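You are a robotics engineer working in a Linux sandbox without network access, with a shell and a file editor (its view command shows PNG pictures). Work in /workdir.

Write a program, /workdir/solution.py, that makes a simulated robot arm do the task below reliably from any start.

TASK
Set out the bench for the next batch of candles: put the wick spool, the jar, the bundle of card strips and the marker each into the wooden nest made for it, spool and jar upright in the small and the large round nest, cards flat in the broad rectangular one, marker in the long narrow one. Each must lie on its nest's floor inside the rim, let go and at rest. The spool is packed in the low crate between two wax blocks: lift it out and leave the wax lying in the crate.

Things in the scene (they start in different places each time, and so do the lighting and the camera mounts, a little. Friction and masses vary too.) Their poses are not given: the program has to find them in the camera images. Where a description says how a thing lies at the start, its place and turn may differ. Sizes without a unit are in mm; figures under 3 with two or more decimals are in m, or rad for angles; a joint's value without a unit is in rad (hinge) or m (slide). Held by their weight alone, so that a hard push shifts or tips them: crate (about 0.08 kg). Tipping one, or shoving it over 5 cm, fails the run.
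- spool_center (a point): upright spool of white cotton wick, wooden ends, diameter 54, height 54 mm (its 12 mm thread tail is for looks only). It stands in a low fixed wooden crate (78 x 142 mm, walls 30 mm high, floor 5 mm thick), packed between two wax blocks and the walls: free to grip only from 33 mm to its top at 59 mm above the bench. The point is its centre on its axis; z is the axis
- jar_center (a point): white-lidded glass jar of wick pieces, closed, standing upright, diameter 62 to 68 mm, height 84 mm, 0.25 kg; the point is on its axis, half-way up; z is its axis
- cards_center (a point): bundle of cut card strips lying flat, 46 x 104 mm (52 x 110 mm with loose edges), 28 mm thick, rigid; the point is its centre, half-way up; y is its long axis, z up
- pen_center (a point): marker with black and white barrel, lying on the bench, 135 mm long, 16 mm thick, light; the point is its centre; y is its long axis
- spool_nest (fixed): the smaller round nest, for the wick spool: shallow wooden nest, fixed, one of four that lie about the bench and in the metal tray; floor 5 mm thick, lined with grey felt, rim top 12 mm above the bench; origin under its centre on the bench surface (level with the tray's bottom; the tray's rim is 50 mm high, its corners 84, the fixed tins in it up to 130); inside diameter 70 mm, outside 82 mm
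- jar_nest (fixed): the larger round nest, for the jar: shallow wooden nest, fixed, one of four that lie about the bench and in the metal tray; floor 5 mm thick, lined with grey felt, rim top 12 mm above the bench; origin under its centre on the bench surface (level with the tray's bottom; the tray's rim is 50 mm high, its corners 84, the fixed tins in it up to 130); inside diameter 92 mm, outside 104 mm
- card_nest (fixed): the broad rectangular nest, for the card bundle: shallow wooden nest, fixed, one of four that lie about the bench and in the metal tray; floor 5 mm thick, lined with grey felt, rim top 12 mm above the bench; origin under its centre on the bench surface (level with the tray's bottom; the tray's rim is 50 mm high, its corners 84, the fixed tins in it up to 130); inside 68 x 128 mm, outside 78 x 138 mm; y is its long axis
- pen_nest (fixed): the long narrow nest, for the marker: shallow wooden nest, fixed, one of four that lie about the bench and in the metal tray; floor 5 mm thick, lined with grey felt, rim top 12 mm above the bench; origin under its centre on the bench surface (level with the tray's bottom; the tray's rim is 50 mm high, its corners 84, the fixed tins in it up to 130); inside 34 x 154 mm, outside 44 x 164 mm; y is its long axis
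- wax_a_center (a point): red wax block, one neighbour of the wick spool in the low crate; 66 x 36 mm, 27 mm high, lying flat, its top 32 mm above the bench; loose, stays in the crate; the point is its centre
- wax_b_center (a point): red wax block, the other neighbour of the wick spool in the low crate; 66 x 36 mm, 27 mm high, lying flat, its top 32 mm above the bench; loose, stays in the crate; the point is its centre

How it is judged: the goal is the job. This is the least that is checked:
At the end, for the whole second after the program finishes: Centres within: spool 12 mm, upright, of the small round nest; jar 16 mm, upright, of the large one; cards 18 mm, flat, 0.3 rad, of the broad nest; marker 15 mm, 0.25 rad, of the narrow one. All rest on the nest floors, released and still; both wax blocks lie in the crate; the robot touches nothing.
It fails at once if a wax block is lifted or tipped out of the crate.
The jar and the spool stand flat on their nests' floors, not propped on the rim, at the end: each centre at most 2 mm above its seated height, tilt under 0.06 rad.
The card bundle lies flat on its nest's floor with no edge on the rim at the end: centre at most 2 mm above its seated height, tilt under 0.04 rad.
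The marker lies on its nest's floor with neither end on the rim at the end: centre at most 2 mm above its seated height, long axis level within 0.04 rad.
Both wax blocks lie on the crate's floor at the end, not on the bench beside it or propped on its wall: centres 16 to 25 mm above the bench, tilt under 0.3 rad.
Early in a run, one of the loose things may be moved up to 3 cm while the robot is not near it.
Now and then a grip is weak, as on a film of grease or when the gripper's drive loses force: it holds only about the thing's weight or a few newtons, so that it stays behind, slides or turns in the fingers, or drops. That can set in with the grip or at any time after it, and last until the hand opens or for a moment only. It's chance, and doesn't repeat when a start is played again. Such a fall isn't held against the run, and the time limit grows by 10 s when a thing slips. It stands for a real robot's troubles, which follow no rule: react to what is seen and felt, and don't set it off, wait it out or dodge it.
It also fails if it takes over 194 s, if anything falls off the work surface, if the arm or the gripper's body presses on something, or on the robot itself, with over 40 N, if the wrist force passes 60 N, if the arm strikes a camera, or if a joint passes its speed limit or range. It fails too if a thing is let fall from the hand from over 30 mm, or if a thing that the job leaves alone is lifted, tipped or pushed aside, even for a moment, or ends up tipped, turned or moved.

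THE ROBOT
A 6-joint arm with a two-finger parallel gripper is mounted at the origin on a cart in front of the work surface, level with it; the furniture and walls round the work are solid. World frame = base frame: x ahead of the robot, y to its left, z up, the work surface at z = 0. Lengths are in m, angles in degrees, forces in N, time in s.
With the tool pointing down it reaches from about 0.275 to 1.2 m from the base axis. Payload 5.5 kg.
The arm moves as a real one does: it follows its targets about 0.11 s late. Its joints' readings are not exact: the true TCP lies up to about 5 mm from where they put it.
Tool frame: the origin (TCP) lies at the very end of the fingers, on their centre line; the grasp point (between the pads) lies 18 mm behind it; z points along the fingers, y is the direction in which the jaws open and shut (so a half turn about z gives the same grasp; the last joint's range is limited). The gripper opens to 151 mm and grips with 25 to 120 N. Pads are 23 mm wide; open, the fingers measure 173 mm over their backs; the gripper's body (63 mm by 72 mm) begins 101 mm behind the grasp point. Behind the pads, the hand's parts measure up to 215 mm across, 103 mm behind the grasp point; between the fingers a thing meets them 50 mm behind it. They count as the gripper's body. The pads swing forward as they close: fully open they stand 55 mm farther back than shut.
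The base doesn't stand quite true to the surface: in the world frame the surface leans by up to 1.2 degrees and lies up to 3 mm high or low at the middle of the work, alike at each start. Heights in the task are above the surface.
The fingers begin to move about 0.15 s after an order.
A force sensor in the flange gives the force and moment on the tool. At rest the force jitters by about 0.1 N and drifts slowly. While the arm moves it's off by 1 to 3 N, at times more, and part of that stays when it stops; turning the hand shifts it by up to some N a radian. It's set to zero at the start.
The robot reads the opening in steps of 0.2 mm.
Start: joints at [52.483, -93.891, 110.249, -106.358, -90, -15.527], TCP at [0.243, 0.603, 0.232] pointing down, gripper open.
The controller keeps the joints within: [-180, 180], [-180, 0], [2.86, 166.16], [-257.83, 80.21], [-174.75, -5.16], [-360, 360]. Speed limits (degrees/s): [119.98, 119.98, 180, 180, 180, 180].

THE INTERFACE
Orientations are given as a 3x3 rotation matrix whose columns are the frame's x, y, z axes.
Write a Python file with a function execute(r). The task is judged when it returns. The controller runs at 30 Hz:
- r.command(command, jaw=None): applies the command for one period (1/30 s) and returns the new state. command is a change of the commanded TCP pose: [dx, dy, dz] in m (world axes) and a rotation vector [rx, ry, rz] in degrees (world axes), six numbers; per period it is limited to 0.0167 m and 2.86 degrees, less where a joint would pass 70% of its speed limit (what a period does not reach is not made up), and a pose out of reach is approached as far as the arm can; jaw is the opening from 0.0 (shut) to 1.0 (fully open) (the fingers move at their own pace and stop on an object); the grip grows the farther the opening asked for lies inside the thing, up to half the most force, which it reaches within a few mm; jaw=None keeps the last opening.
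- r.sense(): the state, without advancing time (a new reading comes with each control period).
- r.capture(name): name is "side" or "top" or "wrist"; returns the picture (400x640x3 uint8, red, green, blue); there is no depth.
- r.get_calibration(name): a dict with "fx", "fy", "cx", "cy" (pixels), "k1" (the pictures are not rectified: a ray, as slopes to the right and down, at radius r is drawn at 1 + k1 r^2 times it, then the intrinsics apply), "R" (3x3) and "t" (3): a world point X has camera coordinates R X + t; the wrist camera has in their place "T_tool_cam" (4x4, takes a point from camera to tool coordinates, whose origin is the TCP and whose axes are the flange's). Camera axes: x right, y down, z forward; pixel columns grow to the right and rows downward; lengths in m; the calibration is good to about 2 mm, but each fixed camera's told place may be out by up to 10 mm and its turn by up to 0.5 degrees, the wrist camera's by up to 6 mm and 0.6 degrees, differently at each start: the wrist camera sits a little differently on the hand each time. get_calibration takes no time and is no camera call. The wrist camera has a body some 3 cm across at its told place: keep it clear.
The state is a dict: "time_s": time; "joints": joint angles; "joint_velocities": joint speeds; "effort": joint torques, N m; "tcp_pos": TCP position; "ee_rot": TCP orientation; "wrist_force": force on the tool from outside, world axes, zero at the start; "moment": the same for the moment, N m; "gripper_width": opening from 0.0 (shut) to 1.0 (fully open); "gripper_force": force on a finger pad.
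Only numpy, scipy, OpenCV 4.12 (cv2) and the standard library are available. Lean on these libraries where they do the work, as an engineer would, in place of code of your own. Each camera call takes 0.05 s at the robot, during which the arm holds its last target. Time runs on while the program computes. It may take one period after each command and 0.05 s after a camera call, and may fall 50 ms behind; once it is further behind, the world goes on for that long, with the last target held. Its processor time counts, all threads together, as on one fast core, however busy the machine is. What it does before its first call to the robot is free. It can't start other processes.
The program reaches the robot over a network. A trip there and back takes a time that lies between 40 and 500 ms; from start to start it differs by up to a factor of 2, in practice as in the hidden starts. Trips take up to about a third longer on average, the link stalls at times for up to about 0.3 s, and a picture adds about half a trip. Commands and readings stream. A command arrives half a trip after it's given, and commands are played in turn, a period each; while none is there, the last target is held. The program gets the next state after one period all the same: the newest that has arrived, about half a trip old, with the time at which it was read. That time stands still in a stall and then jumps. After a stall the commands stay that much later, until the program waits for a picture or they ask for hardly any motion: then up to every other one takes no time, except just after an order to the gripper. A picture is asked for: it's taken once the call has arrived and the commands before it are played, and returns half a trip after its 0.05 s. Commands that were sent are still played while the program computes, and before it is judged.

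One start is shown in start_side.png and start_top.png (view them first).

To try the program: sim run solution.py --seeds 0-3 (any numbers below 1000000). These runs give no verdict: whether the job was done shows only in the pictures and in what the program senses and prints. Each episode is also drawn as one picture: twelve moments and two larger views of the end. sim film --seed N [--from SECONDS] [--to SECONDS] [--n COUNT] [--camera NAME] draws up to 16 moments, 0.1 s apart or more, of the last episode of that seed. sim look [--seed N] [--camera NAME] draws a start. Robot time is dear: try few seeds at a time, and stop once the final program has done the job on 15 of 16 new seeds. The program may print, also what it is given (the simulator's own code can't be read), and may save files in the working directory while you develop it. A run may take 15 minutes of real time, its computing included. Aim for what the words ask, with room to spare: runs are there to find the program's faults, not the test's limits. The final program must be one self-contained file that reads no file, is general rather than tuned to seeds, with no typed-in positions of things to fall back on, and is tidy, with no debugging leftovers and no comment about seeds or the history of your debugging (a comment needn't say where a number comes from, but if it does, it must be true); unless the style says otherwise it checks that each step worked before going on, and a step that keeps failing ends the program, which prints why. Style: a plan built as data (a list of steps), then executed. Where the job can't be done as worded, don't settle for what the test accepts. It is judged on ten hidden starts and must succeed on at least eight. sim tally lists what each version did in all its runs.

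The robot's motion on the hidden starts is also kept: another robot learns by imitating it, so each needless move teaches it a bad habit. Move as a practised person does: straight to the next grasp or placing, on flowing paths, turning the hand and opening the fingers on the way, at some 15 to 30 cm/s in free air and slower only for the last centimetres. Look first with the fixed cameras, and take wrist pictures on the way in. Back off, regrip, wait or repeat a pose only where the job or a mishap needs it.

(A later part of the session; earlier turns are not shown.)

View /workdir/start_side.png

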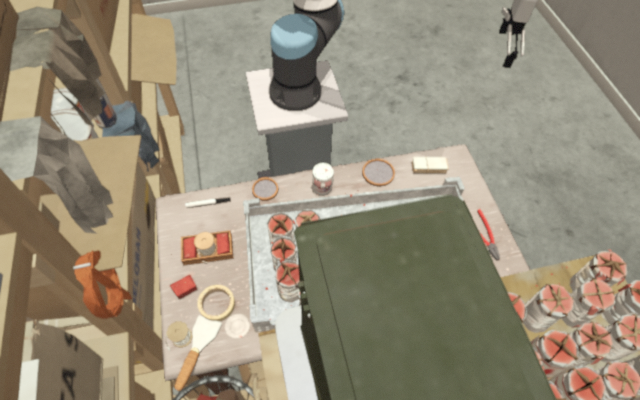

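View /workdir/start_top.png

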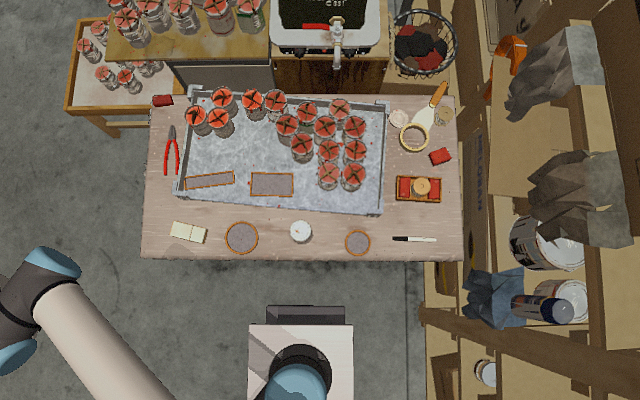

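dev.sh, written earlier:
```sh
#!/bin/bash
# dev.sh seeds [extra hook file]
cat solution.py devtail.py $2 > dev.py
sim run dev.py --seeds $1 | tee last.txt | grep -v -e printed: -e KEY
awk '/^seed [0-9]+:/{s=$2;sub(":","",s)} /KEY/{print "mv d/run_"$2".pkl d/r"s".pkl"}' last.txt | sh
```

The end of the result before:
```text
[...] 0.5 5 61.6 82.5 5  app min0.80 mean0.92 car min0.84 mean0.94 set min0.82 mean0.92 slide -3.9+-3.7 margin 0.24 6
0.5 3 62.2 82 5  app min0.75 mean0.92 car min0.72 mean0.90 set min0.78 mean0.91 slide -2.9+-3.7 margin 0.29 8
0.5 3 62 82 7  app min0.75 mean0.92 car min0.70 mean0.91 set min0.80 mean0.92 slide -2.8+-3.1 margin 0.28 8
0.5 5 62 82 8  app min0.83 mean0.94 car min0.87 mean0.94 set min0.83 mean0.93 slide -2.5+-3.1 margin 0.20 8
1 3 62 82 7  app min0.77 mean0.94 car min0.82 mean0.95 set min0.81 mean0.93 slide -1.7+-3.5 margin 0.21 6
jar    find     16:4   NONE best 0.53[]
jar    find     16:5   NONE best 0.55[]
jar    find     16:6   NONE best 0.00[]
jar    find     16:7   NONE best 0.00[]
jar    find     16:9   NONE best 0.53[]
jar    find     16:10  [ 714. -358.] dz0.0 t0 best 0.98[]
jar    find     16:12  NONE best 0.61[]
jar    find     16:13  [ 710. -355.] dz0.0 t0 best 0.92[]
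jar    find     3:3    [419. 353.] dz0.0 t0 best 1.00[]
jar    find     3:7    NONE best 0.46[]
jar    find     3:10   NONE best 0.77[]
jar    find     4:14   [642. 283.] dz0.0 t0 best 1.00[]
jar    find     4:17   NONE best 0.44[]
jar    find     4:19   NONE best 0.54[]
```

```bash
cd /workdir && cat solution.py
```

```bash
cd /workdir && cat hook3.py devtail.py dev.sh replay.py t9.py ed.py; ls d; sim tally | tail -30
```

```text
"""Sets out the candle bench: spool, jar, cards and marker, each into its nest.

The top camera gives the layout. The plan, a list of steps, is made from it and
then executed. The wrist camera, calibrated against the open fingers, measures
each thing and each nest on the way in and checks each placing.

Lengths are in m, except in the tables of sizes, which are in mm. Angles are in degrees.
"""
import itertools
from collections import Counter, deque
from dataclasses import dataclass
from functools import cache, cached_property
from typing import NamedTuple

import cv2
import numpy as np
from scipy import fft
from scipy.spatial.transform import Rotation

MM = 1e-3
RATE = 30
FULL_OPENING = 0.151
WORK_AREA = ((0.34, -0.52), (0.77, 0.52))  # where things are searched for
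FLOOR, RIM = 0.005, 0.012                  # of a nest; the crate's floor is as thick
TRAY_CORNER, TIN = 0.084, 0.130
TRAVEL_SPEED, NEAR_SPEED, FINAL_SPEED, TURN_SPEED = 0.28, 0.18, 0.05, 55.0
SIDE_MARGIN, TOP_MARGIN = 0.030, 0.030     # kept round the hand and its load on the way
TRANSFER = ('approach', 'grasp', 'carry', 'set_down')
RELEASE = 0.012                            # how far the fingers open to let go
EASED_GRIP, PAD_STIFFNESS = 15.0, 28e3     # N, N/m
MAX_TRIES = 4


class Mishap(Exception):
    """A step did not work; the thing must be found and taken again."""


class Failure(Exception):
    """The job cannot be finished."""


# ---------------------------------------------------------------- geometry

def bench(x, y):
    """Height of the bench, whose lean is the same at each start; measured by touch."""
    return -0.002 + 0.0 * x + 0.0072 * y


def frame(position, rotation=np.eye(3)):
    T = np.eye(4)
    T[:3, :3], T[:3, 3] = rotation, position
    return T


def turn(axis, degrees):
    return Rotation.from_euler(axis, degrees, degrees=True).as_matrix()


def apply(T, points):
    return points @ T[:3, :3].T + T[:3, 3]


def heading(T):
    """Direction of a frame's x axis seen from above."""
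    return np.degrees(np.arctan2(T[1, 0], T[0, 0]))


def tilt(T):
    return np.degrees(np.arccos(min(1.0, abs(T[2, 2]))))


def wrap(angle, period=360.0):
    return (angle + period / 2) % period - period / 2


def level(position, direction):
    return frame(position, turn('z', direction))


def pointing_down(position, direction):
    return frame(position, turn('z', direction) @ turn('x', 180))


def at_height(T, z):
    return frame([T[0, 3], T[1, 3], z], T[:3, :3])


def distance(a, b):
    """Between two frames, seen from above."""
    return np.linalg.norm(a[:2, 3] - b[:2, 3])


# ---------------------------------------------------------------- shapes
# An outline has a row for each edge point: its place (3), the edge's direction
# (3) and the height of the wall below it that has the same colour (1). In a
# picture the shape's feature is stronger to the left of the direction.

def line(a, b, wall=0.0, step=4.0):
    a, b = np.array(a, float), np.array(b, float)
    length = np.linalg.norm(b - a)
    n = max(3, round(length / step))
    points = a + np.outer((np.arange(n) + 0.5) / n, b - a)
    return np.c_[points * MM, np.tile((b - a) / length, (n, 1)), np.full(n, wall * MM)]


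def circle(diameter, z, wall=0.0):
    a = np.linspace(0, 2 * np.pi, 64, endpoint=False)
    c, s, r = np.cos(a), np.sin(a), diameter / 2 * MM
    return np.c_[r * c, r * s, 0 * a + z * MM, -s, c, 0 * a, 0 * a + wall * MM]


def rectangle(length, width, z, wall=0.0):
    x, y = length / 2, width / 2
    corners = [(x, -y, z), (x, y, z), (-x, y, z), (-x, -y, z)]
    return np.vstack([line(corners[i - 1], corners[i], wall, step=4 if i % 2 == 0 else 2.5) for i in range(4)])


def hollow(outline):
    return outline * [1, 1, 1, -1, -1, -1, 1]


@dataclass(frozen=True)
class Shape:
    """A rigid thing. Its frame lies under its centre, with x along it."""
    feature: str
    outline: np.ndarray
    size: tuple = ()    # length, width, height
    period: float = 0   # turn after which it looks the same; 0 if it is round
    marks: tuple = ()   # (places, feature, lowest, highest): colours that tell it from look-alikes
    slack: float = 1   # widens the tolerance at walls that show or not, as the light falls

    @cached_property
    def top(self):
        length, width, height = self.size
        return (rectangle(length, width, height) if self.period else circle(length, height))[:, :3]

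    @cached_property
    def solid(self):
        return np.vstack([self.top, self.top * [1, 1, 0]])

    @cached_property
    def centre(self):
        return np.array([0, 0, self.size[2] / 2 * MM])

    def covers(self, pose, points, margin=0.0):
        """Which points lie within its footprint, widened by the margin."""
        local = np.abs((np.atleast_2d(points)[:, :2] - pose[:2, 3]) @ pose[:2, :2])
        half = np.array(self.size[:2]) / 2 * MM + margin
        return (local < half).all(1) if self.period else np.hypot(*local.T) < half[0]


def nest(shape, outside, inside, period):
    outline = np.vstack([shape(*outside, 12, wall=10), hollow(shape(*inside, 12, wall=7))])
    return Shape('wood', outline, (outside[0], outside[-1], 12), period,
                 ((shape(*np.add(inside, 5), 12), 'wood', 0.3, 1),))


MARKER_OUTLINE = np.vstack([  # white barrel, then black cap
    line((20, 7.2, 8), (-57, 7, 8)), line((-57, -7, 8), (20, -7.2, 8)),
    line((-67.5, 4, 13), (-67.5, -4, 13), wall=10, step=1), line((22, -5, 14), (22, 5, 14), step=1),
    line((25, 7.9, 8), (65, 6.2, 8)), line((65, -6.2, 8), (25, -7.9, 8)),
    line((67.5, 4, 3), (67.5, -4, 3), wall=-10, step=1)])

SHAPES = {
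    'spool': Shape('tan', np.vstack([circle(54.1, 54), circle(54.1, 54, wall=52)[::2]]), (54, 54, 54), 0,
                   ((circle(36, 54), 'tan', 0.4, 1),)),
    'jar': Shape('white', circle(61.6, 82.5, wall=5), (68, 68, 84), 0,
                 ((circle(44, 84), 'wood', -1, 0.5), (circle(71, 84), 'wood', -1, 0.48)), 2.5),
    'cards': Shape('bright', rectangle(104.6, 46.4, 28), (110, 52, 28), 180,
                   ((rectangle(80, 26, 28), 'wood', -1, 0.55),)),
    'marker': Shape('bright', MARKER_OUTLINE, (135, 16, 16), 360,
                    ((line((30, 0, 14), (60, 0, 14)), 'dark', 0.35, 1),
                     (line((-60, 0, 14), (15, 0, 14)), 'dark', 0, 0.5))),
    'spool nest': nest(circle, [82], [70], 0),
    'jar nest': nest(circle, [104], [92], 0),
    'cards nest': nest(rectangle, [138, 78], [128, 68], 180),
    'marker nest': nest(rectangle, [164, 44], [154, 34], 180),
    'crate': Shape('wood', rectangle(142, 78, 30, wall=30), (142, 78, 32), 180,
                   ((np.vstack([line((x, -20, 30), (x, 20, 30)) for x in (-52, 52)]), 'red', 0.7, 1),)),
    'tray': Shape('grey', rectangle(638, 352, 50), (638, 348, 50), 180),
}


@dataclass(frozen=True)
class Grip:
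    tips: float    # height of the fingertips above the thing's underside
    width: tuple   # least and most opening when it is held
    spare: float   # extra opening to come down around it
    shifts: tuple = (0,)  # along the thing, and
    leans: tuple = (0,)   # about its long axis, to keep clear of neighbours


GRIPS = {
    'spool': Grip(0.033, (0.046, 0.058), 0.022),
    'jar': Grip(0.046, (0.056, 0.072), 0.022),
    'cards': Grip(0.010, (0.042, 0.056), 0.018, (0, -0.012, 0.012, -0.024, 0.024)),
    'marker': Grip(0.004, (0.007, 0.018), 0.018, (0, -0.016, 0.016, -0.032, 0.032), (0, -4, 4, -8, 8)),
}

NESTS = [name + ' nest' for name in GRIPS]

# Edges of the fully open hand in the tool frame, triangulated from wrist pictures.
HAND_OUTLINE = np.vstack([line(e[:3], e[3:], step=2.5) for e in [
    (-8.3, -75.5, -57.9, 11.0, -75.4, -57.9), (10.1, 75.5, -56.2, -10.7, 75.5, -56.1),
    (11.4, -81.0, -56.5, 11.4, -85.3, -56.5), (11.5, 84.7, -56.4, 11.5, 79.8, -56.4),
    (10.3, -86.6, -57.6, 9.8, -87.1, -88.9), (11.2, 85.3, -91.3, 12.0, 84.1, -60.3),
    (10.7, -29.5, -111.1, 13.8, -57.7, -106.1), (11.5, 53.2, -104.5, 13.1, 9.7, -121.1),
    (8.5, -8.4, -124.4, 13.1, -8.4, -124.1), (13.5, 8.2, -123.8, 5.5, 9.0, -120.9),
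    (15.6, -34.1, -153.2, 15.5, -34.6, -158.9), (16.8, 33.8, -161.4, 16.1, 33.8, -153.6),
    (16.4, -27.2, -155.4, 16.2, -32.7, -153.3), (16.2, 32.3, -153.4, 16.2, 27.1, -155.1),
    (12.4, 6.7, -130.1, 12.5, -8.3, -130.0), (20.7, -50.3, -130.2, 20.0, -22.9, -138.1),
    (-6.7, -95.9, -125.9, -6.2, -89.1, -115.1)]])


def retreat(opening):
    """How far the fingertips stand behind the TCP: they swing on 80 mm links."""
    return 1.04 * (0.08 - np.sqrt(0.08 ** 2 - (opening / 2) ** 2))


def hand_solids(opening):
    """The hand as convex solids in the tool frame."""
    s, d = opening / 2 / MM, retreat(opening) / MM

    def slab(half_x, corners, side):
        return np.array([(x, side * y, z) for x in (-half_x, half_x) for y, z in corners]) * MM

    solids = [slab(17, [(-35, -128), (35, -128), (-35, -165), (35, -165)], 1)]
    for side in (-1, 1):
        solids += [slab(12, [(s, -d), (s + 11, -d), (s, -d - 38), (s + 11, -d - 55)], side),
                   slab(14, [(s + 5, -d - 42), (s + 21, -d - 42), (s + 21, -d - 60), (6, -122), (20, -135)], side),
                   slab(21, [(s + 15, -d - 63), (s + 34, -d - 63), (s + 34, -d - 80), (14, -148), (35, -155)], side)]
    return solids


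def clearance(tool, opening, obstacles):
    """Sideways gap between the hand, coming down to this pose, and the tops of obstacles."""
    near = obstacles[np.abs(obstacles[:, :2] - tool[:2, 3]).max(1) < 0.14]
    x, y, z = apply(np.linalg.inv(tool), np.vstack([near, near - [0, 0, 0.02]])).T
    above_tips = (-z - retreat(opening)) / MM
    half_x = np.interp(above_tips, [36, 40, 55, 60, 110, 119], [12, 14, 14, 21, 21, 36]) * MM
    half_y = np.interp(above_tips, [34, 42, 52, 63], [11, 21, 22, 34]) * MM + opening / 2
    return np.maximum(np.abs(x) - half_x, np.abs(y) - half_y).min(initial=1.0, where=above_tips > -1.5)


# ---------------------------------------------------------------- vision

def ramp(x, low, high):
    return np.clip((x - low) / (high - low), 0, 1)


# Features of log brightness and of the log colour ratios red/green and
# green/blue. Shadows hardly change the ratios.
FEATURES = {
    'bright': lambda lum, rg, gb: lum,
    'dark': lambda lum, rg, gb: 1 - ramp(np.exp(lum), 25, 110),
    'white': lambda lum, rg, gb: lum - 3 * np.clip(rg, -0.1, 0.3),
    'grey': lambda lum, rg, gb: -8 * cv2.medianBlur(np.clip(rg, -0.1, 0.2), 5),
    'wood': lambda lum, rg, gb: np.clip(rg + gb, -0.2, 1.0),
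    'tan': lambda lum, rg, gb: ramp(gb, 0.15, 0.42) * ramp(rg, 0.48, 0.28),
    'red': lambda lum, rg, gb: ramp(rg, 0.3, 0.6),
}


@dataclass
class Fit:
    pose: np.ndarray
    match: float  # share of the visible outline that lies on an edge
    seen: float   # share of the outline that is visible

    @property
    def good(self):
        return self.match > 0.6 and self.seen > 0.25

    def rank(self):
        return -self.match * min(self.seen, 0.5) ** 0.5


class View:
    """A picture with the camera that took it."""

    def __init__(self, image, calibration, camera):
        self.calibration, self.camera = calibration, camera
        red, green, blue = cv2.split(np.log(image.astype(np.float32) + 8))
        self.channels = ((red + green + blue) / 3, red - green, green - blue)
        self.clear = np.ones(image.shape[:2], np.float32)
        self.features = {}

    def feature(self, name):
        if name not in self.features:
            self.features[name] = cv2.GaussianBlur(FEATURES[name](*self.channels), (0, 0), 0.7)
        return self.features[name]

    def project(self, points):
        c = self.calibration
        p = (points - self.camera[:3, 3]) @ self.camera[:3, :3]
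        slope = p[..., :2] / np.maximum(p[..., 2:], 0.01)
        r2 = np.minimum((slope ** 2).sum(-1, keepdims=True), 2.0)
        return slope * (1 + c['k1'] * r2) * [c['fx'], c['fy']] + [c['cx'], c['cy']]

    @staticmethod
    def sample(image, pixels):
        grid = pixels.astype(np.float32).reshape(len(pixels), -1, 2)
        return cv2.remap(image, grid, None, cv2.INTER_LINEAR).reshape(pixels.shape[:-1])

    def visible(self, points):
        return self.sample(self.clear, self.project(points)) > 0.99

    def hull(self, points):
        return cv2.convexHull(self.project(points).round().astype(np.int32))

    def hide(self, solid):
        """Leaves out what lies behind a convex solid."""
        cv2.fillConvexPoly(self.clear, self.hull(solid), 0)

    def hide_rim(self, shape, pose):
        """Leaves out a nest's rim, so that its edges are not taken for those of a thing in it."""
        inside = shape.top * [*(1 - 12 / np.array(shape.size[:2])), FLOOR / RIM]
        rim = np.zeros_like(self.clear)
        cv2.fillConvexPoly(rim, self.hull(apply(pose, shape.solid)), 1)
        cv2.fillConvexPoly(rim, self.hull(apply(pose, inside)), 0)
        self.clear *= 1 - cv2.dilate(rim, np.ones((3, 3)))

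    def grid(self, low, high, cell, height):
        """The pixels of a grid on the surface z = height(x, y); columns run along x."""
        x, y = np.meshgrid(np.arange(low[0], high[0], cell), np.arange(low[1], high[1], cell))
        return self.project(np.dstack([x, y, height(x, y)]))

    def shows(self, shape, pose):
        """Whether the shape's colours are where this pose puts them."""
        for places, feature, lowest, highest in shape.marks:
            points = apply(pose, places[:, :3])
            values = self.sample(self.feature(feature), self.project(points))[self.visible(points)]
            if np.sum((values >= lowest) & (values <= highest)) < 0.4 * len(values):
                return False
        return True

    def search(self, shape, low, high, headings, height, cell, least=0.15):
        """Likely poses of the shape on a surface, best first, by the direction of its edges."""
        edges = shape.outline
        half = int(np.linalg.norm(edges[:, :2], axis=1).max() / cell) + 2
        top = np.median(edges[:, 2])
        grid = self.grid(np.subtract(low, half * cell), np.add(high, half * cell), cell,
                         lambda x, y: height(x, y) + top)
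        down, right = np.gradient(cv2.GaussianBlur(self.sample(self.feature(shape.feature), grid), (0, 0), 0.7))
        slope = (right + 1j * down) * self.sample(self.clear, grid) / (np.hypot(right, down) + 0.02)
        padded = [fft.next_fast_len(n) for n in slope.shape]
        spectrum = fft.fft2(slope.astype(np.complex64), padded)
        scores = []
        for spin in np.exp(1j * np.radians(headings)):
            places = (edges[:, 0] + 1j * edges[:, 1]) * spin / cell + half * (1 + 1j)
            template = np.zeros((2 * half + 1, 2 * half + 1), np.complex64)
            np.add.at(template, (places.imag.round().astype(int), places.real.round().astype(int)),
                      1j * (edges[:, 3] + 1j * edges[:, 4]) * spin / len(edges))
            score = fft.ifft2(spectrum * fft.fft2(template, padded).conj()).real
            scores.append(score[:slope.shape[0] - 2 * half, :slope.shape[1] - 2 * half])
< truncated lines 356-678 >
... cost), cost
    return best


def make_plan(scene, start):
    """The steps, in the order that has room for the hand and the shortest way."""

    @cache
    def penalty(name, done):
        poses = {**scene.poses, **{other: scene.resting(other, scene.poses[other + ' nest']) for other in done}}
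        obstacles = scene.obstacles(name, name + ' nest', poses=poses)
        grasps = [best_grasp(name, scene.resting(name, poses[place]), obstacles, 90) for place in (name, name + ' nest')]
        return sum(0.08 * grasp.cost + 5 * max(0, 0.04 - grasp.gap) for grasp in grasps)

    def cost(order):
        stops = [start] + [scene.poses[name + ' nest'] for name in order]
        way = sum(distance(stop, scene.poses[name]) for stop, name in zip(stops, order))
        return way + sum(penalty(name, frozenset(order[:i])) for i, name in enumerate(order))

    order = min(itertools.permutations(GRIPS), key=cost)
    return [(action, name) for name in order for action in TRANSFER] + [('withdraw', order[-1])]


class Job:
    """Executes a plan; each action checks its own result and raises a Mishap if it failed."""

    def __init__(self, robot):
        self.arm = Arm(robot)
        self.scene = Scene(self.arm.look_from_top())
        self.arm.calibrate()
        self.held = None           # pose of the held thing in the tool frame
        self.held_width = None
        self.fallen = set()        # things that may no longer lie as they should

    def run(self, plan):
        steps, tries = deque(plan), Counter()
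        while steps:
            action, name = steps.popleft()
            try:
                getattr(self, action)(name)
            except Mishap as mishap:
                tries[name] += 1
                print(f'{action} {name}: {mishap}')
                if tries[name] >= MAX_TRIES:
                    raise Failure(f'the {name} went wrong {MAX_TRIES} times, last: {mishap}') from None
                rest = [step for step in steps if step[1] != name or step[0] == 'withdraw']
                steps = deque([(redo, name) for redo in ('find', *TRANSFER)] + rest)
            if action == 'find' and self.scene.seated(name, spare=0.005 if name != 'marker' else 0.0):
                for _ in TRANSFER:
                    steps.popleft()

    # -- motion

    def safe_heights(self, places, headings, name, opening):
        """Lowest TCP heights at which the hand and what it holds pass over everything."""
        tool, tips = self.arm.pose, retreat(opening)
        obstacles, low, half = self.scene.obstacles(), -tips, (0.012, opening / 2 + 0.011)
        if self.held is not None:
            obstacles = self.scene.obstacles(name)
            low = tool[2, 3] - apply(tool @ self.held, SHAPES[name].solid)[:, 2].min()
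            half = np.maximum(half, np.abs(apply(self.held, SHAPES[name].solid)[:, :2]).max(0))
        offsets = (obstacles[:, :2] @ [1, 1j] - (places @ [1, 1j])[:, None]) / np.exp(1j * np.radians(headings))[:, None]
        x, y = np.abs(offsets.real) - SIDE_MARGIN, np.abs(offsets.imag) - SIDE_MARGIN
        under_tips = ((x < half[0]) & (y < half[1])) * obstacles[:, 2]
        under_links = ((x < 0.036) & (y < opening / 2 + 0.034)) * obstacles[:, 2]
        return np.maximum(np.maximum(under_tips.max(1), 0.035) + low, under_links.max(1) - 0.035 - tips) + TOP_MARGIN

    def route(self, target, bulge, name, opening):
        """Points of an arch from here to above the target, bent sideways by the bulge."""
        start, share = self.arm.pose, np.linspace(0, 1, 21)
        way = target[:2, 3] - start[:2, 3]
        places = start[:2, 3] + np.outer(share, way) + np.outer(4 * share * (1 - share), [-way[1], way[0]]) * bulge
        headings = heading(start) + share * wrap(heading(target) - heading(start))
        heights = self.safe_heights(places, headings, name, opening)
        heights[0], heights[-1] = max(heights[0], start[2, 3]), max(heights[-1], target[2, 3])
        corners = [0]
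        while corners[-1] < len(share) - 1:
            i = corners[-1]
            corners.append(i + 1 + np.argmax((heights[i + 1:] - heights[i]) / (share[i + 1:] - share[i])))
        return np.c_[places, np.interp(share, share[corners], heights[corners])]

    def travel(self, target, name, opening=None, watch=None):
        """Goes up, over or round all that is in the way, and down to the target."""
        arm, start = self.arm, self.arm.pose

        def effort(points):
            off_bench = max(0, min(0.40, *points[[0, -1], 0]) - points[:, 0].min())
            return np.linalg.norm(np.diff(points, axis=0), axis=1).sum() + 2 * points[:, 2].max() + 10 * off_bench

        points = min((self.route(target, bulge, name, opening or arm.opening)
                      for bulge in (0, -0.1, 0.1, -0.2, 0.2, -0.3, 0.3)), key=effort)
        spin = Rotation.from_matrix(target[:3, :3] @ start[:3, :3].T).as_rotvec()
        turns = Rotation.from_rotvec(np.outer(np.linspace(0, 1, len(points)), spin)).as_matrix()
        legs = [(frame(point, R @ start[:3, :3]), TRAVEL_SPEED, opening if i else None)
                for i, (point, R) in enumerate(zip(points, turns))]
        if points[0, 2] > start[2, 3] + 0.03:
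            legs.insert(0, (at_height(start, start[2, 3] + 0.012), 2 * FINAL_SPEED, None))
        arm.follow(legs + [(target, TRAVEL_SPEED, None)], watch)

    def descend(self, target, lined_up, opening=None, eased=None, watch=None):
        """Comes down to the target: straight above it from the height lined_up on, slow at the end."""
        z = target[2, 3]
        lined_up = max(z + 0.015, min(lined_up, self.arm.pose[2, 3] - 0.005))
        self.arm.follow([(at_height(target, lined_up), NEAR_SPEED, opening),
                         (at_height(target, min(lined_up, z + 0.028)), NEAR_SPEED, None),
                         (at_height(target, z + 0.012), NEAR_SPEED, eased), (target, FINAL_SPEED, None)], watch)

    def check_grip(self, name):
        if self.arm.opening < self.held_width - 0.003:
            self.scene.poses[name] = frame(self.arm.state['tcp_pos'], self.arm.state['ee_rot']) @ self.held
            self.held = None
            raise Mishap('it slipped out of the fingers')

    def choose_grasp(self, name):
        scene = self.scene
        preferred = np.clip(heading(self.arm.pose), 60, 120)
        if scene.support(name, scene.poses[name][:2, 3]) and name == 'spool':
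            preferred = 90 + wrap(heading(scene.poses['crate']) - 90, 180)
        return best_grasp(name, scene.poses[name], scene.obstacles(name), preferred)

    def place_pose(self, name):
        """The tool pose that holds the thing level, just above its nest's floor, with room for the hand."""
        scene, shape = self.scene, SHAPES[name]
        goal = scene.resting(name, scene.poses[name + ' nest'])
        obstacles = scene.obstacles(name, name + ' nest')
        preferred = np.clip(heading(self.arm.pose), 60, 120)
        above_rim = goal[2, 3] - FLOOR + RIM + 0.003 - retreat(self.held_width)
        options = []
        for direction, aside in itertools.product(directions(shape, goal, preferred), (0, -0.003, 0.003)):
            thing = level(goal[:3, 3], direction + 180 * (self.held[0, 0] < 0)) @ frame([0, aside, 0.0015])
            tool = thing @ np.linalg.inv(self.held)
            tool = at_height(tool, max(tool[2, 3], above_rim))
            gap = clearance(tool, self.held_width + RELEASE, obstacles)
            options.append((abs(direction - preferred) / 20 + abs(aside) / MM * 1.5 + crampedness(gap), tool))
        return min(options, key=lambda option: option[0])[1]

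    # -- actions

    def find(self, name):
        """Looks for the thing round the place where it was lost, and failing that along the bench."""
        scene, arm = self.scene, self.arm
        self.fallen.add(name)
        last = scene.poses.pop(name)[:2, 3]
        direction = np.clip(heading(arm.pose), 60, 120)
        (near, right), (far, left) = WORK_AREA
        sweep = sorted(np.linspace(right, left, 7)[1::2], key=lambda y: abs(y - last[1]))
        for centre, height, radius in [(last, 0.16, 0.15)] + [(np.array([(near + far) / 2, y]), 0.33, 0.25) for y in sweep]:
            self.travel(pointing_down([*centre, height], direction) @ frame([-0.04, 0, 0]), name, 0.09)
            pose = scene.locate_fallen(arm.look(), name, centre, radius)
            if pose is not None:
                scene.poses[name] = pose
                return
        raise Failure(f'the {name} is lost, or lies in a way that cannot be put right')

    def approach(self, name):
        """Goes close above the thing and measures it."""
        scene, arm = self.scene, self.arm
        if name not in self.fallen:
            scene.poses[name] = scene.resting(name, scene.poses[name])
        tool, opening, *_ = self.choose_grasp(name)
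        top = apply(scene.poses[name], SHAPES[name].top)[:, 2].max()
        tool, obstacles = at_height(tool, top + 0.025 - retreat(opening)), scene.obstacles(name)
        while clearance(frame([0, 0, -0.008]) @ tool, opening, obstacles) < 0.025:
            tool = frame([0, 0, 0.005]) @ tool
        self.travel(tool, name, opening)
        view = arm.look()
        if name in self.fallen:
            pose = scene.locate_fallen(view, name, scene.poses[name][:2, 3], 0.04)
        else:
            pose = scene.locate(view, name, 0.055, 32)
        if pose is None:
            raise Mishap('it is not where it was')
        scene.poses[name] = pose
        scene.measured.add(name)
        view.hide(apply(pose, SHAPES[name].solid))
        scene.measure_fixtures(view)
        scene.measure_neighbours(view, name)

    def close(self, name):
        """Shuts the fingers on the thing; whether they hold it firmly."""
        arm, (least, most) = self.arm, GRIPS[name].width
        wide, widths = arm.opening, deque(maxlen=4)
        arm.jaw = least - 0.005
        for _ in range(2 * RATE):
            time = arm.state['time_s']
            arm.step(arm.pose)
            if arm.state['time_s'] > time and arm.opening < wide - 0.002:
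                widths.append(arm.opening)
            if arm.state['gripper_force'] > 55 or len(widths) == widths.maxlen and np.ptp(widths) < 0.0003:
                break
        return least <= arm.opening <= most and arm.state['gripper_force'] > 25

    def grasp(self, name):
        scene, arm = self.scene, self.arm
        tool, opening, gap, _ = self.choose_grasp(name)
        if gap < -0.005:
            raise Failure(f'there is no room for the fingers beside the {name}')
        self.descend(tool, arm.pose[2, 3], opening)
        for _ in range(2):
            if self.close(name):
                break
            report = f'the fingers closed to {arm.opening / MM:.0f} mm with {arm.state["gripper_force"]:.0f} N'
            print(f'grasp {name}: {report}')
            arm.jaw = opening
            arm.hold(0.7)
        else:
            raise Mishap('no firm grip')
        self.held_width = arm.opening
        held, centre = np.linalg.inv(arm.pose) @ scene.poses[name], SHAPES[name].centre
        flipped = SHAPES[name].period == 360 and held[0, 0] < 0
        self.held = frame(apply(held, centre) * [1, 0, 1] + centre, turn('x', 180) @ turn('z', 180 * flipped))

    def measure_held(self, view, name):
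        """Finds how the thing sits in the fingers: it may be off centre, have slid down or have turned."""
        shape, tool, depth = SHAPES[name], self.arm.pose, SHAPES[name].size[2] * MM - GRIPS[name].tips

        def best(sigma, *moves):
            starts = [tool @ frame([along, 0, down], turn('y', pitch)) @ self.held
                      for along, down, pitch in itertools.product(*moves)]
            rough = sorted((view.fit(shape, start, sigma, (8, 4)) for start in starts), key=Fit.rank)
            return min((view.fit(shape, fit.pose, sigma) for fit in rough[:4]), key=Fit.rank)

        sliding, turning, alongs = [6, 0.5, 6, 0, 0, 0], [6, 0.5, 6, 0, 6, 0], (-0.02, -0.01, 0, 0.01, 0.02)
        fit = view.fit(shape, tool @ self.held, sliding, (6, 4, 3, 2))
        if not fit.good:
            fit = best(sliding, alongs, (0, depth / 2, depth), (0,))
        if fit.match < 0.7:
            turned = best(turning, alongs[1:-1], (0, depth / 2), (-30, -20, -10, 10, 20, 30))
            if turned.match > max(0.8, fit.match + 0.2):
                fit = turned
        if not fit.good:
            return False
        slide = (np.linalg.inv(tool) @ fit.pose - self.held)[2, 3]
        if tilt(np.linalg.inv(tool) @ fit.pose) < 1 and slide < 0.0025 * shape.slack:  # within the fit's error
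            fit = view.fit(shape, fit.pose @ frame([0, 0, slide]), [6, 0, 0, 0, 0, 0], (5, 4))
        self.held = np.linalg.inv(tool) @ fit.pose
        return True

    def carry(self, name):
        """Takes the thing above its nest and measures both."""
        scene, arm = self.scene, self.arm
        target = self.place_pose(name)
        safe = self.safe_heights(target[None, :2, 3], np.array([heading(target)]), name, arm.opening)[0]
        self.travel(at_height(target, max(safe, target[2, 3] + 0.075)), name, watch=lambda: self.check_grip(name))
        view = arm.look()
        self.check_grip(name)
        if not self.measure_held(view, name):
            print(f'carry {name}: it is felt but not seen in the fingers')
        view.hide(apply(arm.pose @ self.held, SHAPES[name].solid))
        scene.measure_fixtures(view, name + ' nest')
        if name + ' nest' not in scene.measured:
            raise Failure(f'the wrist camera does not see the {name} nest')

    def set_down(self, name):
        """Lowers the thing, easing the grip so that it slides if it lands early, and lets go."""
        scene, arm = self.scene, self.arm
        target = self.place_pose(name)
        surplus = arm.state['gripper_force'] - EASED_GRIP
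        eased = arm.opening + surplus / PAD_STIFFNESS if surplus > 0 else None
        self.descend(target, target[2, 3] + 0.05, eased=eased, watch=lambda: self.check_grip(name))
        scene.poses[name] = arm.pose @ self.held
        self.held = None
        arm.jaw = self.held_width + RELEASE
        arm.hold(0.3)
        view = arm.look()
        view.hide_rim(SHAPES[name + ' nest'], scene.poses[name + ' nest'])
        fit = scene.rest_fit(view, name, scene.poses[name])
        scene.poses[name] = scene.resting(name, fit.pose)
        if not (fit.good and scene.seated(name)):
            raise Mishap('it is not seen lying in its nest')

    def withdraw(self, name):
        top = self.scene.poses[name][2, 3] + SHAPES[name].size[2] * MM
        self.arm.follow([(at_height(self.arm.pose, top + 0.07), NEAR_SPEED, None)])


def execute(r):
    try:
        job = Job(r)
        job.run(make_plan(job.scene, job.arm.pose))
        print('All four things lie in their nests.')
    except Failure as failure:
        print(f'Stopped: {failure}.')
```

```text
_rng=np.random.default_rng(); _plan={}; _cnt={}
def CMD(R,c,jaw):
    if not R.cur.startswith('carry'): return c,jaw
    n=R.cur.split()[1]; job=R.job
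    if n not in _plan:
        d=distance(job.scene.poses[n],job.scene.poses[n+' nest']); _plan[n]=int(_rng.uniform(14,14+d/.28*30)); _cnt[n]=0
    _cnt[n]+=1
    if 0<=_cnt[n]-_plan[n]<8:
        if _cnt[n]==_plan[n]: print('DROP',n,job.arm.pose[:3,3]*1e3,'t=%.1f'%job.arm.state['time_s'])
        return c,(job.held_width+{'spool':.0032,'cards':.0034,'jar':.0045,'marker':.0065}[n])/.151
    return c,jaw

# ======== development harness (not part of the solution)
import pickle
_exec=execute
class _Rec:
    def __init__(s,r): s.r=r; s.cur=''; s.f=None; s.n=0; s.ev=[]
    def put(s,*a):
        pickle.dump(a,s.f); s.f.flush()
    def command(s,c,jaw=None):
        if 'CMD' in globals(): c,jaw=CMD(s,c,jaw)
        st=s.r.command(c,jaw); s.put('log',s.cur,[float(x) for x in c],jaw,st); return st
    def sense(s): return s.r.sense()
    def get_calibration(s,n): return s.r.get_calibration(n)
    def capture(s,n):
        im=s.r.capture(n)
        if s.f is None:
            key=int(im.sum()); print('KEY',key); s.f=open('d/run_%d.pkl'%key,'wb'); s.put('cal',{n:s.r.get_calibration(n) for n in ('top','wrist')})
        s.put('pic',dict(cam=n,im=im,cur=s.cur,st=s.r.sense(),fits=[])); return im
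def execute(r):
    np.set_printoptions(precision=1,suppress=True)
    R=_Rec(r); names={id(v):k for k,v in SHAPES.items()}; jobs=[]
    f0=View.fit
    def fit(self,shape,pose,sigma,*a,**k):
        f=f0(self,shape,pose,sigma,*a,**k)
        R.put('fit',self.camera,(names.get(id(shape),'other'),list(sigma),pose,f.pose,f.match,f.seen)); return f
    View.fit=fit
    def wrapm(n):
        m=getattr(Job,n)
        def w(self,name):
            if not jobs: jobs.append(self); R.job=self
            R.cur=n+' '+name; e=(R.cur,r.sense()['time_s'],dict(self.scene.poses),self.held,self.arm.pose,self.arm.mount,self.scene.tins); R.ev.append(e); R.put('ev',e)
            if 'HOOK' in globals(): HOOK(self,n,name,R)
            return m(self,name)
        setattr(Job,n,w)
    for n in ('approach','grasp','carry','set_down','withdraw','find'): wrapm(n)
    _exec(R)
    print('t=%.1f'%r.sense()['time_s'])
    if 'AFTER' in globals() and R.cur.startswith('withdraw'): R.cur='after'; AFTER(jobs[0],R)
#!/bin/bash
# dev.sh seeds [extra hook file]
cat solution.py devtail.py $2 > dev.py
sim run dev.py --seeds $1 | tee last.txt | grep -v -e printed: -e KEY
awk '/^seed [0-9]+:/{s=$2;sub(":","",s)} /KEY/{print "mv d/run_"$2".pkl d/r"s".pkl"}' last.txt | sh
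from u import *
from solution import *
import solution,sys,time
class FA: pass
def mk(D,p):
    v=View(p['im'],D['cal']['wrist'],p['camera']);T=p['camera']@np.linalg.inv(D['ev'][0][5])
    for s in hand_solids(p['st']['gripper_width']*.151): v.hide(apply(T,s))
    return v,T
last=[]
f0=View.fit
def fit(self,*a,**k): f=f0(self,*a,**k);last.append(f);return f
View.fit=fit
rows=[]
for seed in sys.argv[1:]:
    D=load(seed)
    for i,p in enumerate(D['pics']):
        if not p['cur'] or p['cam']!='wrist' or 'camera' not in p: continue
        e=[e for e in D['ev'] if e[1]<=p['st']['time_s'] and e[0]==p['cur']][-1];act,n=p['cur'].split()
        sc=Scene.__new__(Scene);sc.poses=dict(e[2]);sc.tins=e[6];v,T=mk(D,p);sh=SHAPES[n];last.clear();t=time.process_time()
        def loose(P):
            f=f0(v,sh,P,[8,8,8,0 if n=='marker' else 6,6,3 if sh.period else 0],(5,3,2,2));return 'loose m%.2f dz%5.1f t%.1f'%(f.match,(f.pose-P)[2,3]*1e3,tilt(f.pose))
        if act=='approach':
            P=sc.locate(v,n,.055,32);b=min(last,key=Fit.rank);o=[f.match for f in last if distance(f.pose,b.pose)>.005]
            r='m%.2f s%.2f other %.2f '%(b.match,b.seen,max(o+[0]))+(loose(P) if P is not None else 'NONE')
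        elif act=='carry':
            j=Job.__new__(Job);j.arm=FA();j.arm.pose=T;j.held=e[3];ok=j.measure_held(v,n)
            r='m%.2f s%.2f slide%5.1f n%d -> d%s t%.0f %s'%(last[0].match,last[0].seen,(np.linalg.inv(T)@last[0].pose-e[3])[2,3]*1e3,len(last),((j.held-e[3])[:3,3]*1e3).round(1),tilt(j.held),'' if ok else 'NONE')
        elif act=='set_down':
            v.hide_rim(SHAPES[n+' nest'],sc.poses[n+' nest']);f=sc.rest_fit(v,n,T@e[3]);sc.poses[n]=f.pose
            r='m%.2f s%.2f off%s %s '%(f.match,f.seen,((np.linalg.inv(sc.poses[n+' nest'])@f.pose)[:2,3]*1e3).round(1),'' if f.good and sc.seated(n) else 'NOT')+loose(f.pose)
        else:
            P=sc.locate_fallen(v,n,sc.poses[n][:2,3],.15)
            r='NONE' if P is None else '%s dz%.1f t%.0f'%((P[:2,3]*1e3).round(),(P-sc.resting(n,P))[2,3]*1e3,tilt(P))
            r+=' best %.2f'%max([f.match for f in last if f.seen>.35]+[0])
        if act in('find','approach'): r+=str([d[1] for d in getattr(v,'dbg',[])])
        rows.append((n,act,f'{seed}:{i}',r))
for r in sorted(rows,key=lambda r:r[:2]): print('%-7s%-9s%-7s%s'%r)
from u import *
from solution import *
import glob
c=pickle.load(open('d/s0.pkl','rb'))[0]['top']
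cam=np.mean([np.linalg.inv(frame(k['t'],k['R'])) for k in [pickle.load(open(f'd/s{i}.pkl','rb'))[0]['top'] for i in range(12)]],0);U,_,V=np.linalg.svd(cam[:3,:3]);cam[:3,:3]=U@V
rec=[];f0=View.fit;names={id(v):k for k,v in SHAPES.items()}
def fit(self,sh,*a,**k): f=f0(self,sh,*a,**k);rec.append((names[id(sh)],f));return f
View.fit=fit;o=[]
ims=[(str(i),pickle.load(open(f'd/s{i}.pkl','rb'))[1]['top']) for i in range(12)]+[(f[3:-4],cv2.imread(f)[:,:,::-1]) for f in sorted(glob.glob('d/t1*.png'))]
for k,im0 in ims:
    rec.clear();v=View(im0,c,cam)
    try: sc=Scene(v)
    except Failure as e: print(k,e);continue
    t=''
    for n in SHAPES:
        F=[f for m,f in rec if m==n];b=min(F,key=Fit.rank);t+=' %s%.2f/%.2f%s'%(n[0]+n[-1],b.match,max([f.match for f in F if distance(f.pose,b.pose)>.008]+[0]),'' if b is F[0] or distance(b.pose,F[0].pose)<.008 else '*')
    pl=make_plan(sc,frame([.24,.6,.2]));done={};g=[]
    for a,n in pl:
        if a=='grasp':
            P={**sc.poses,**done};g.append('%s %d/%d'%(n[:3],best_grasp(n,sc.resting(n,P[n]),sc.obstacles(n,poses=P),90)[2]*1e3,best_grasp(n,sc.resting(n,P[n+' nest']),sc.obstacles(n,n+' nest',poses=P),90)[2]*1e3));done[n]=P[n+' nest']
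    print(k,[d[1] for d in v.dbg],sc.poses['tray'][:2,3].round(2),round(min(rec,key=lambda r:r[0]!='tray')[1].match,2),g)
    im=cv2.resize(im0[:,:,::-1],None,fx=1.4,fy=1.4)
    for q in v.project(sc.obstacles()): cv2.circle(im,tuple((q*1.4+.2).round().astype(int).tolist()),0,(0,255,0),-1)
    im=im[170:400,185:665].copy();cv2.putText(im,k,(3,14),0,.5,(0,255,255));o.append(im)
o=o[-40:]
cv2.imwrite('m.png',np.vstack([np.hstack(o[i:i+4]) for i in range(0,len(o),4)]))
s=open('solution.py').read()
def rep(a,b):
    global s
    assert s.count(a)==1,(a,s.count(a)); s=s.replace(a,b)
def between(a,b,new):
    global s
    i=s.index(a);j=s.index(b,i);s=s[:i]+new+s[j:]
def save(): open('solution.py','w').write(s)
E.npy
obs7.pkl
old
p0.pkl
p2.pkl
r10.pkl
r11.pkl
r12.pkl
r13.pkl
r14.pkl
r15.pkl
r16.pkl
r2.pkl
r3.pkl
r4.pkl
r5.pkl
r6.pkl
r7.pkl
r8.pkl
r9.pkl
s0.pkl
s1.pkl
s10.pkl
s11.pkl
s2.pkl
s3.pkl
s4.pkl
s5.pkl
s6.pkl
s7.pkl
s8.pkl
s9.pkl
t100.png
t101.png
t102.png
t103.png
t104.png
t105.png
t106.png
t107.png
t108.png
t109.png
t110.png
t111.png
t112.png
t113.png
t114.png
t115.png
t116.png
t117.png
t118.png
t119.png
t120.png
t121.png
t122.png
t123.png
t124.png
t125.png
t126.png
t127.png
t128.png
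t129.png
t130.png
t131.png
t132.png
t133.png
t134.png
t135.png
t136.png
t137.png
t138.png
t139.png
tc7b.npy
w20.png
w21.png
w22.png
w23.png
w24.png
w25.png
w26.png
w27.png
w28.png
w29.png
w30.png
w31.png
w32.png
w33.png
w34.png
w35.png
w36.png
w37.png
w38.png
w39.png
version 1, probe0.py: 1 runs, on seeds 1; peak wrist force 0 N, highest fall 0 mm, largest shift of a thing to be left alone 0 mm
version 2, probe1.py: 12 runs, on seeds 0-11; peak wrist force 0 N, highest fall 0 mm, largest shift of a thing to be left alone 0 mm
version 3, probe1.py: 12 runs, on seeds 0-11; peak wrist force 0 N, highest fall 0 mm, largest shift of a thing to be left alone 0 mm
version 4, probe2.py: 1 runs, on seeds 7; peak wrist force 61 N, highest fall 0 mm, largest shift of a thing to be left alone 0 mm
version 5, probe2.py: 1 runs, on seeds 7; peak wrist force 53 N, highest fall 0 mm, largest shift of a thing to be left alone 0 mm
version 6, dev.py: 2 runs, on seeds 0-1; peak wrist force 31 N, highest fall 1 mm, largest shift of a thing to be left alone 0 mm
version 7, dev.py: 1 runs, on seeds 5; peak wrist force 43 N, highest fall 0 mm, largest shift of a thing to be left alone 0 mm
version 8, dev.py: 4 runs, on seeds 0-3; peak wrist force 61 N, highest fall 0 mm, largest shift of a thing to be left alone 0 mm
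version 9, dev.py: 5 runs, on seeds 2-6; peak wrist force 59 N, highest fall 3 mm, largest shift of a thing to be left alone 0 mm
version 10, dev.py: 1 runs, on seeds 8; peak wrist force 43 N, highest fall 2 mm, largest shift of a thing to be left alone 0 mm
version 11, dev.py: 8 runs, on seeds 7-14; peak wrist force 22 N, highest fall 2 mm, largest shift of a thing to be left alone 0 mm
version 12, dev.py: 2 runs, on seeds 15-16; peak wrist force 18 N, highest fall 57 mm, largest shift of a thing to be left alone 0 mm
The program as it stands hasn't run.
```

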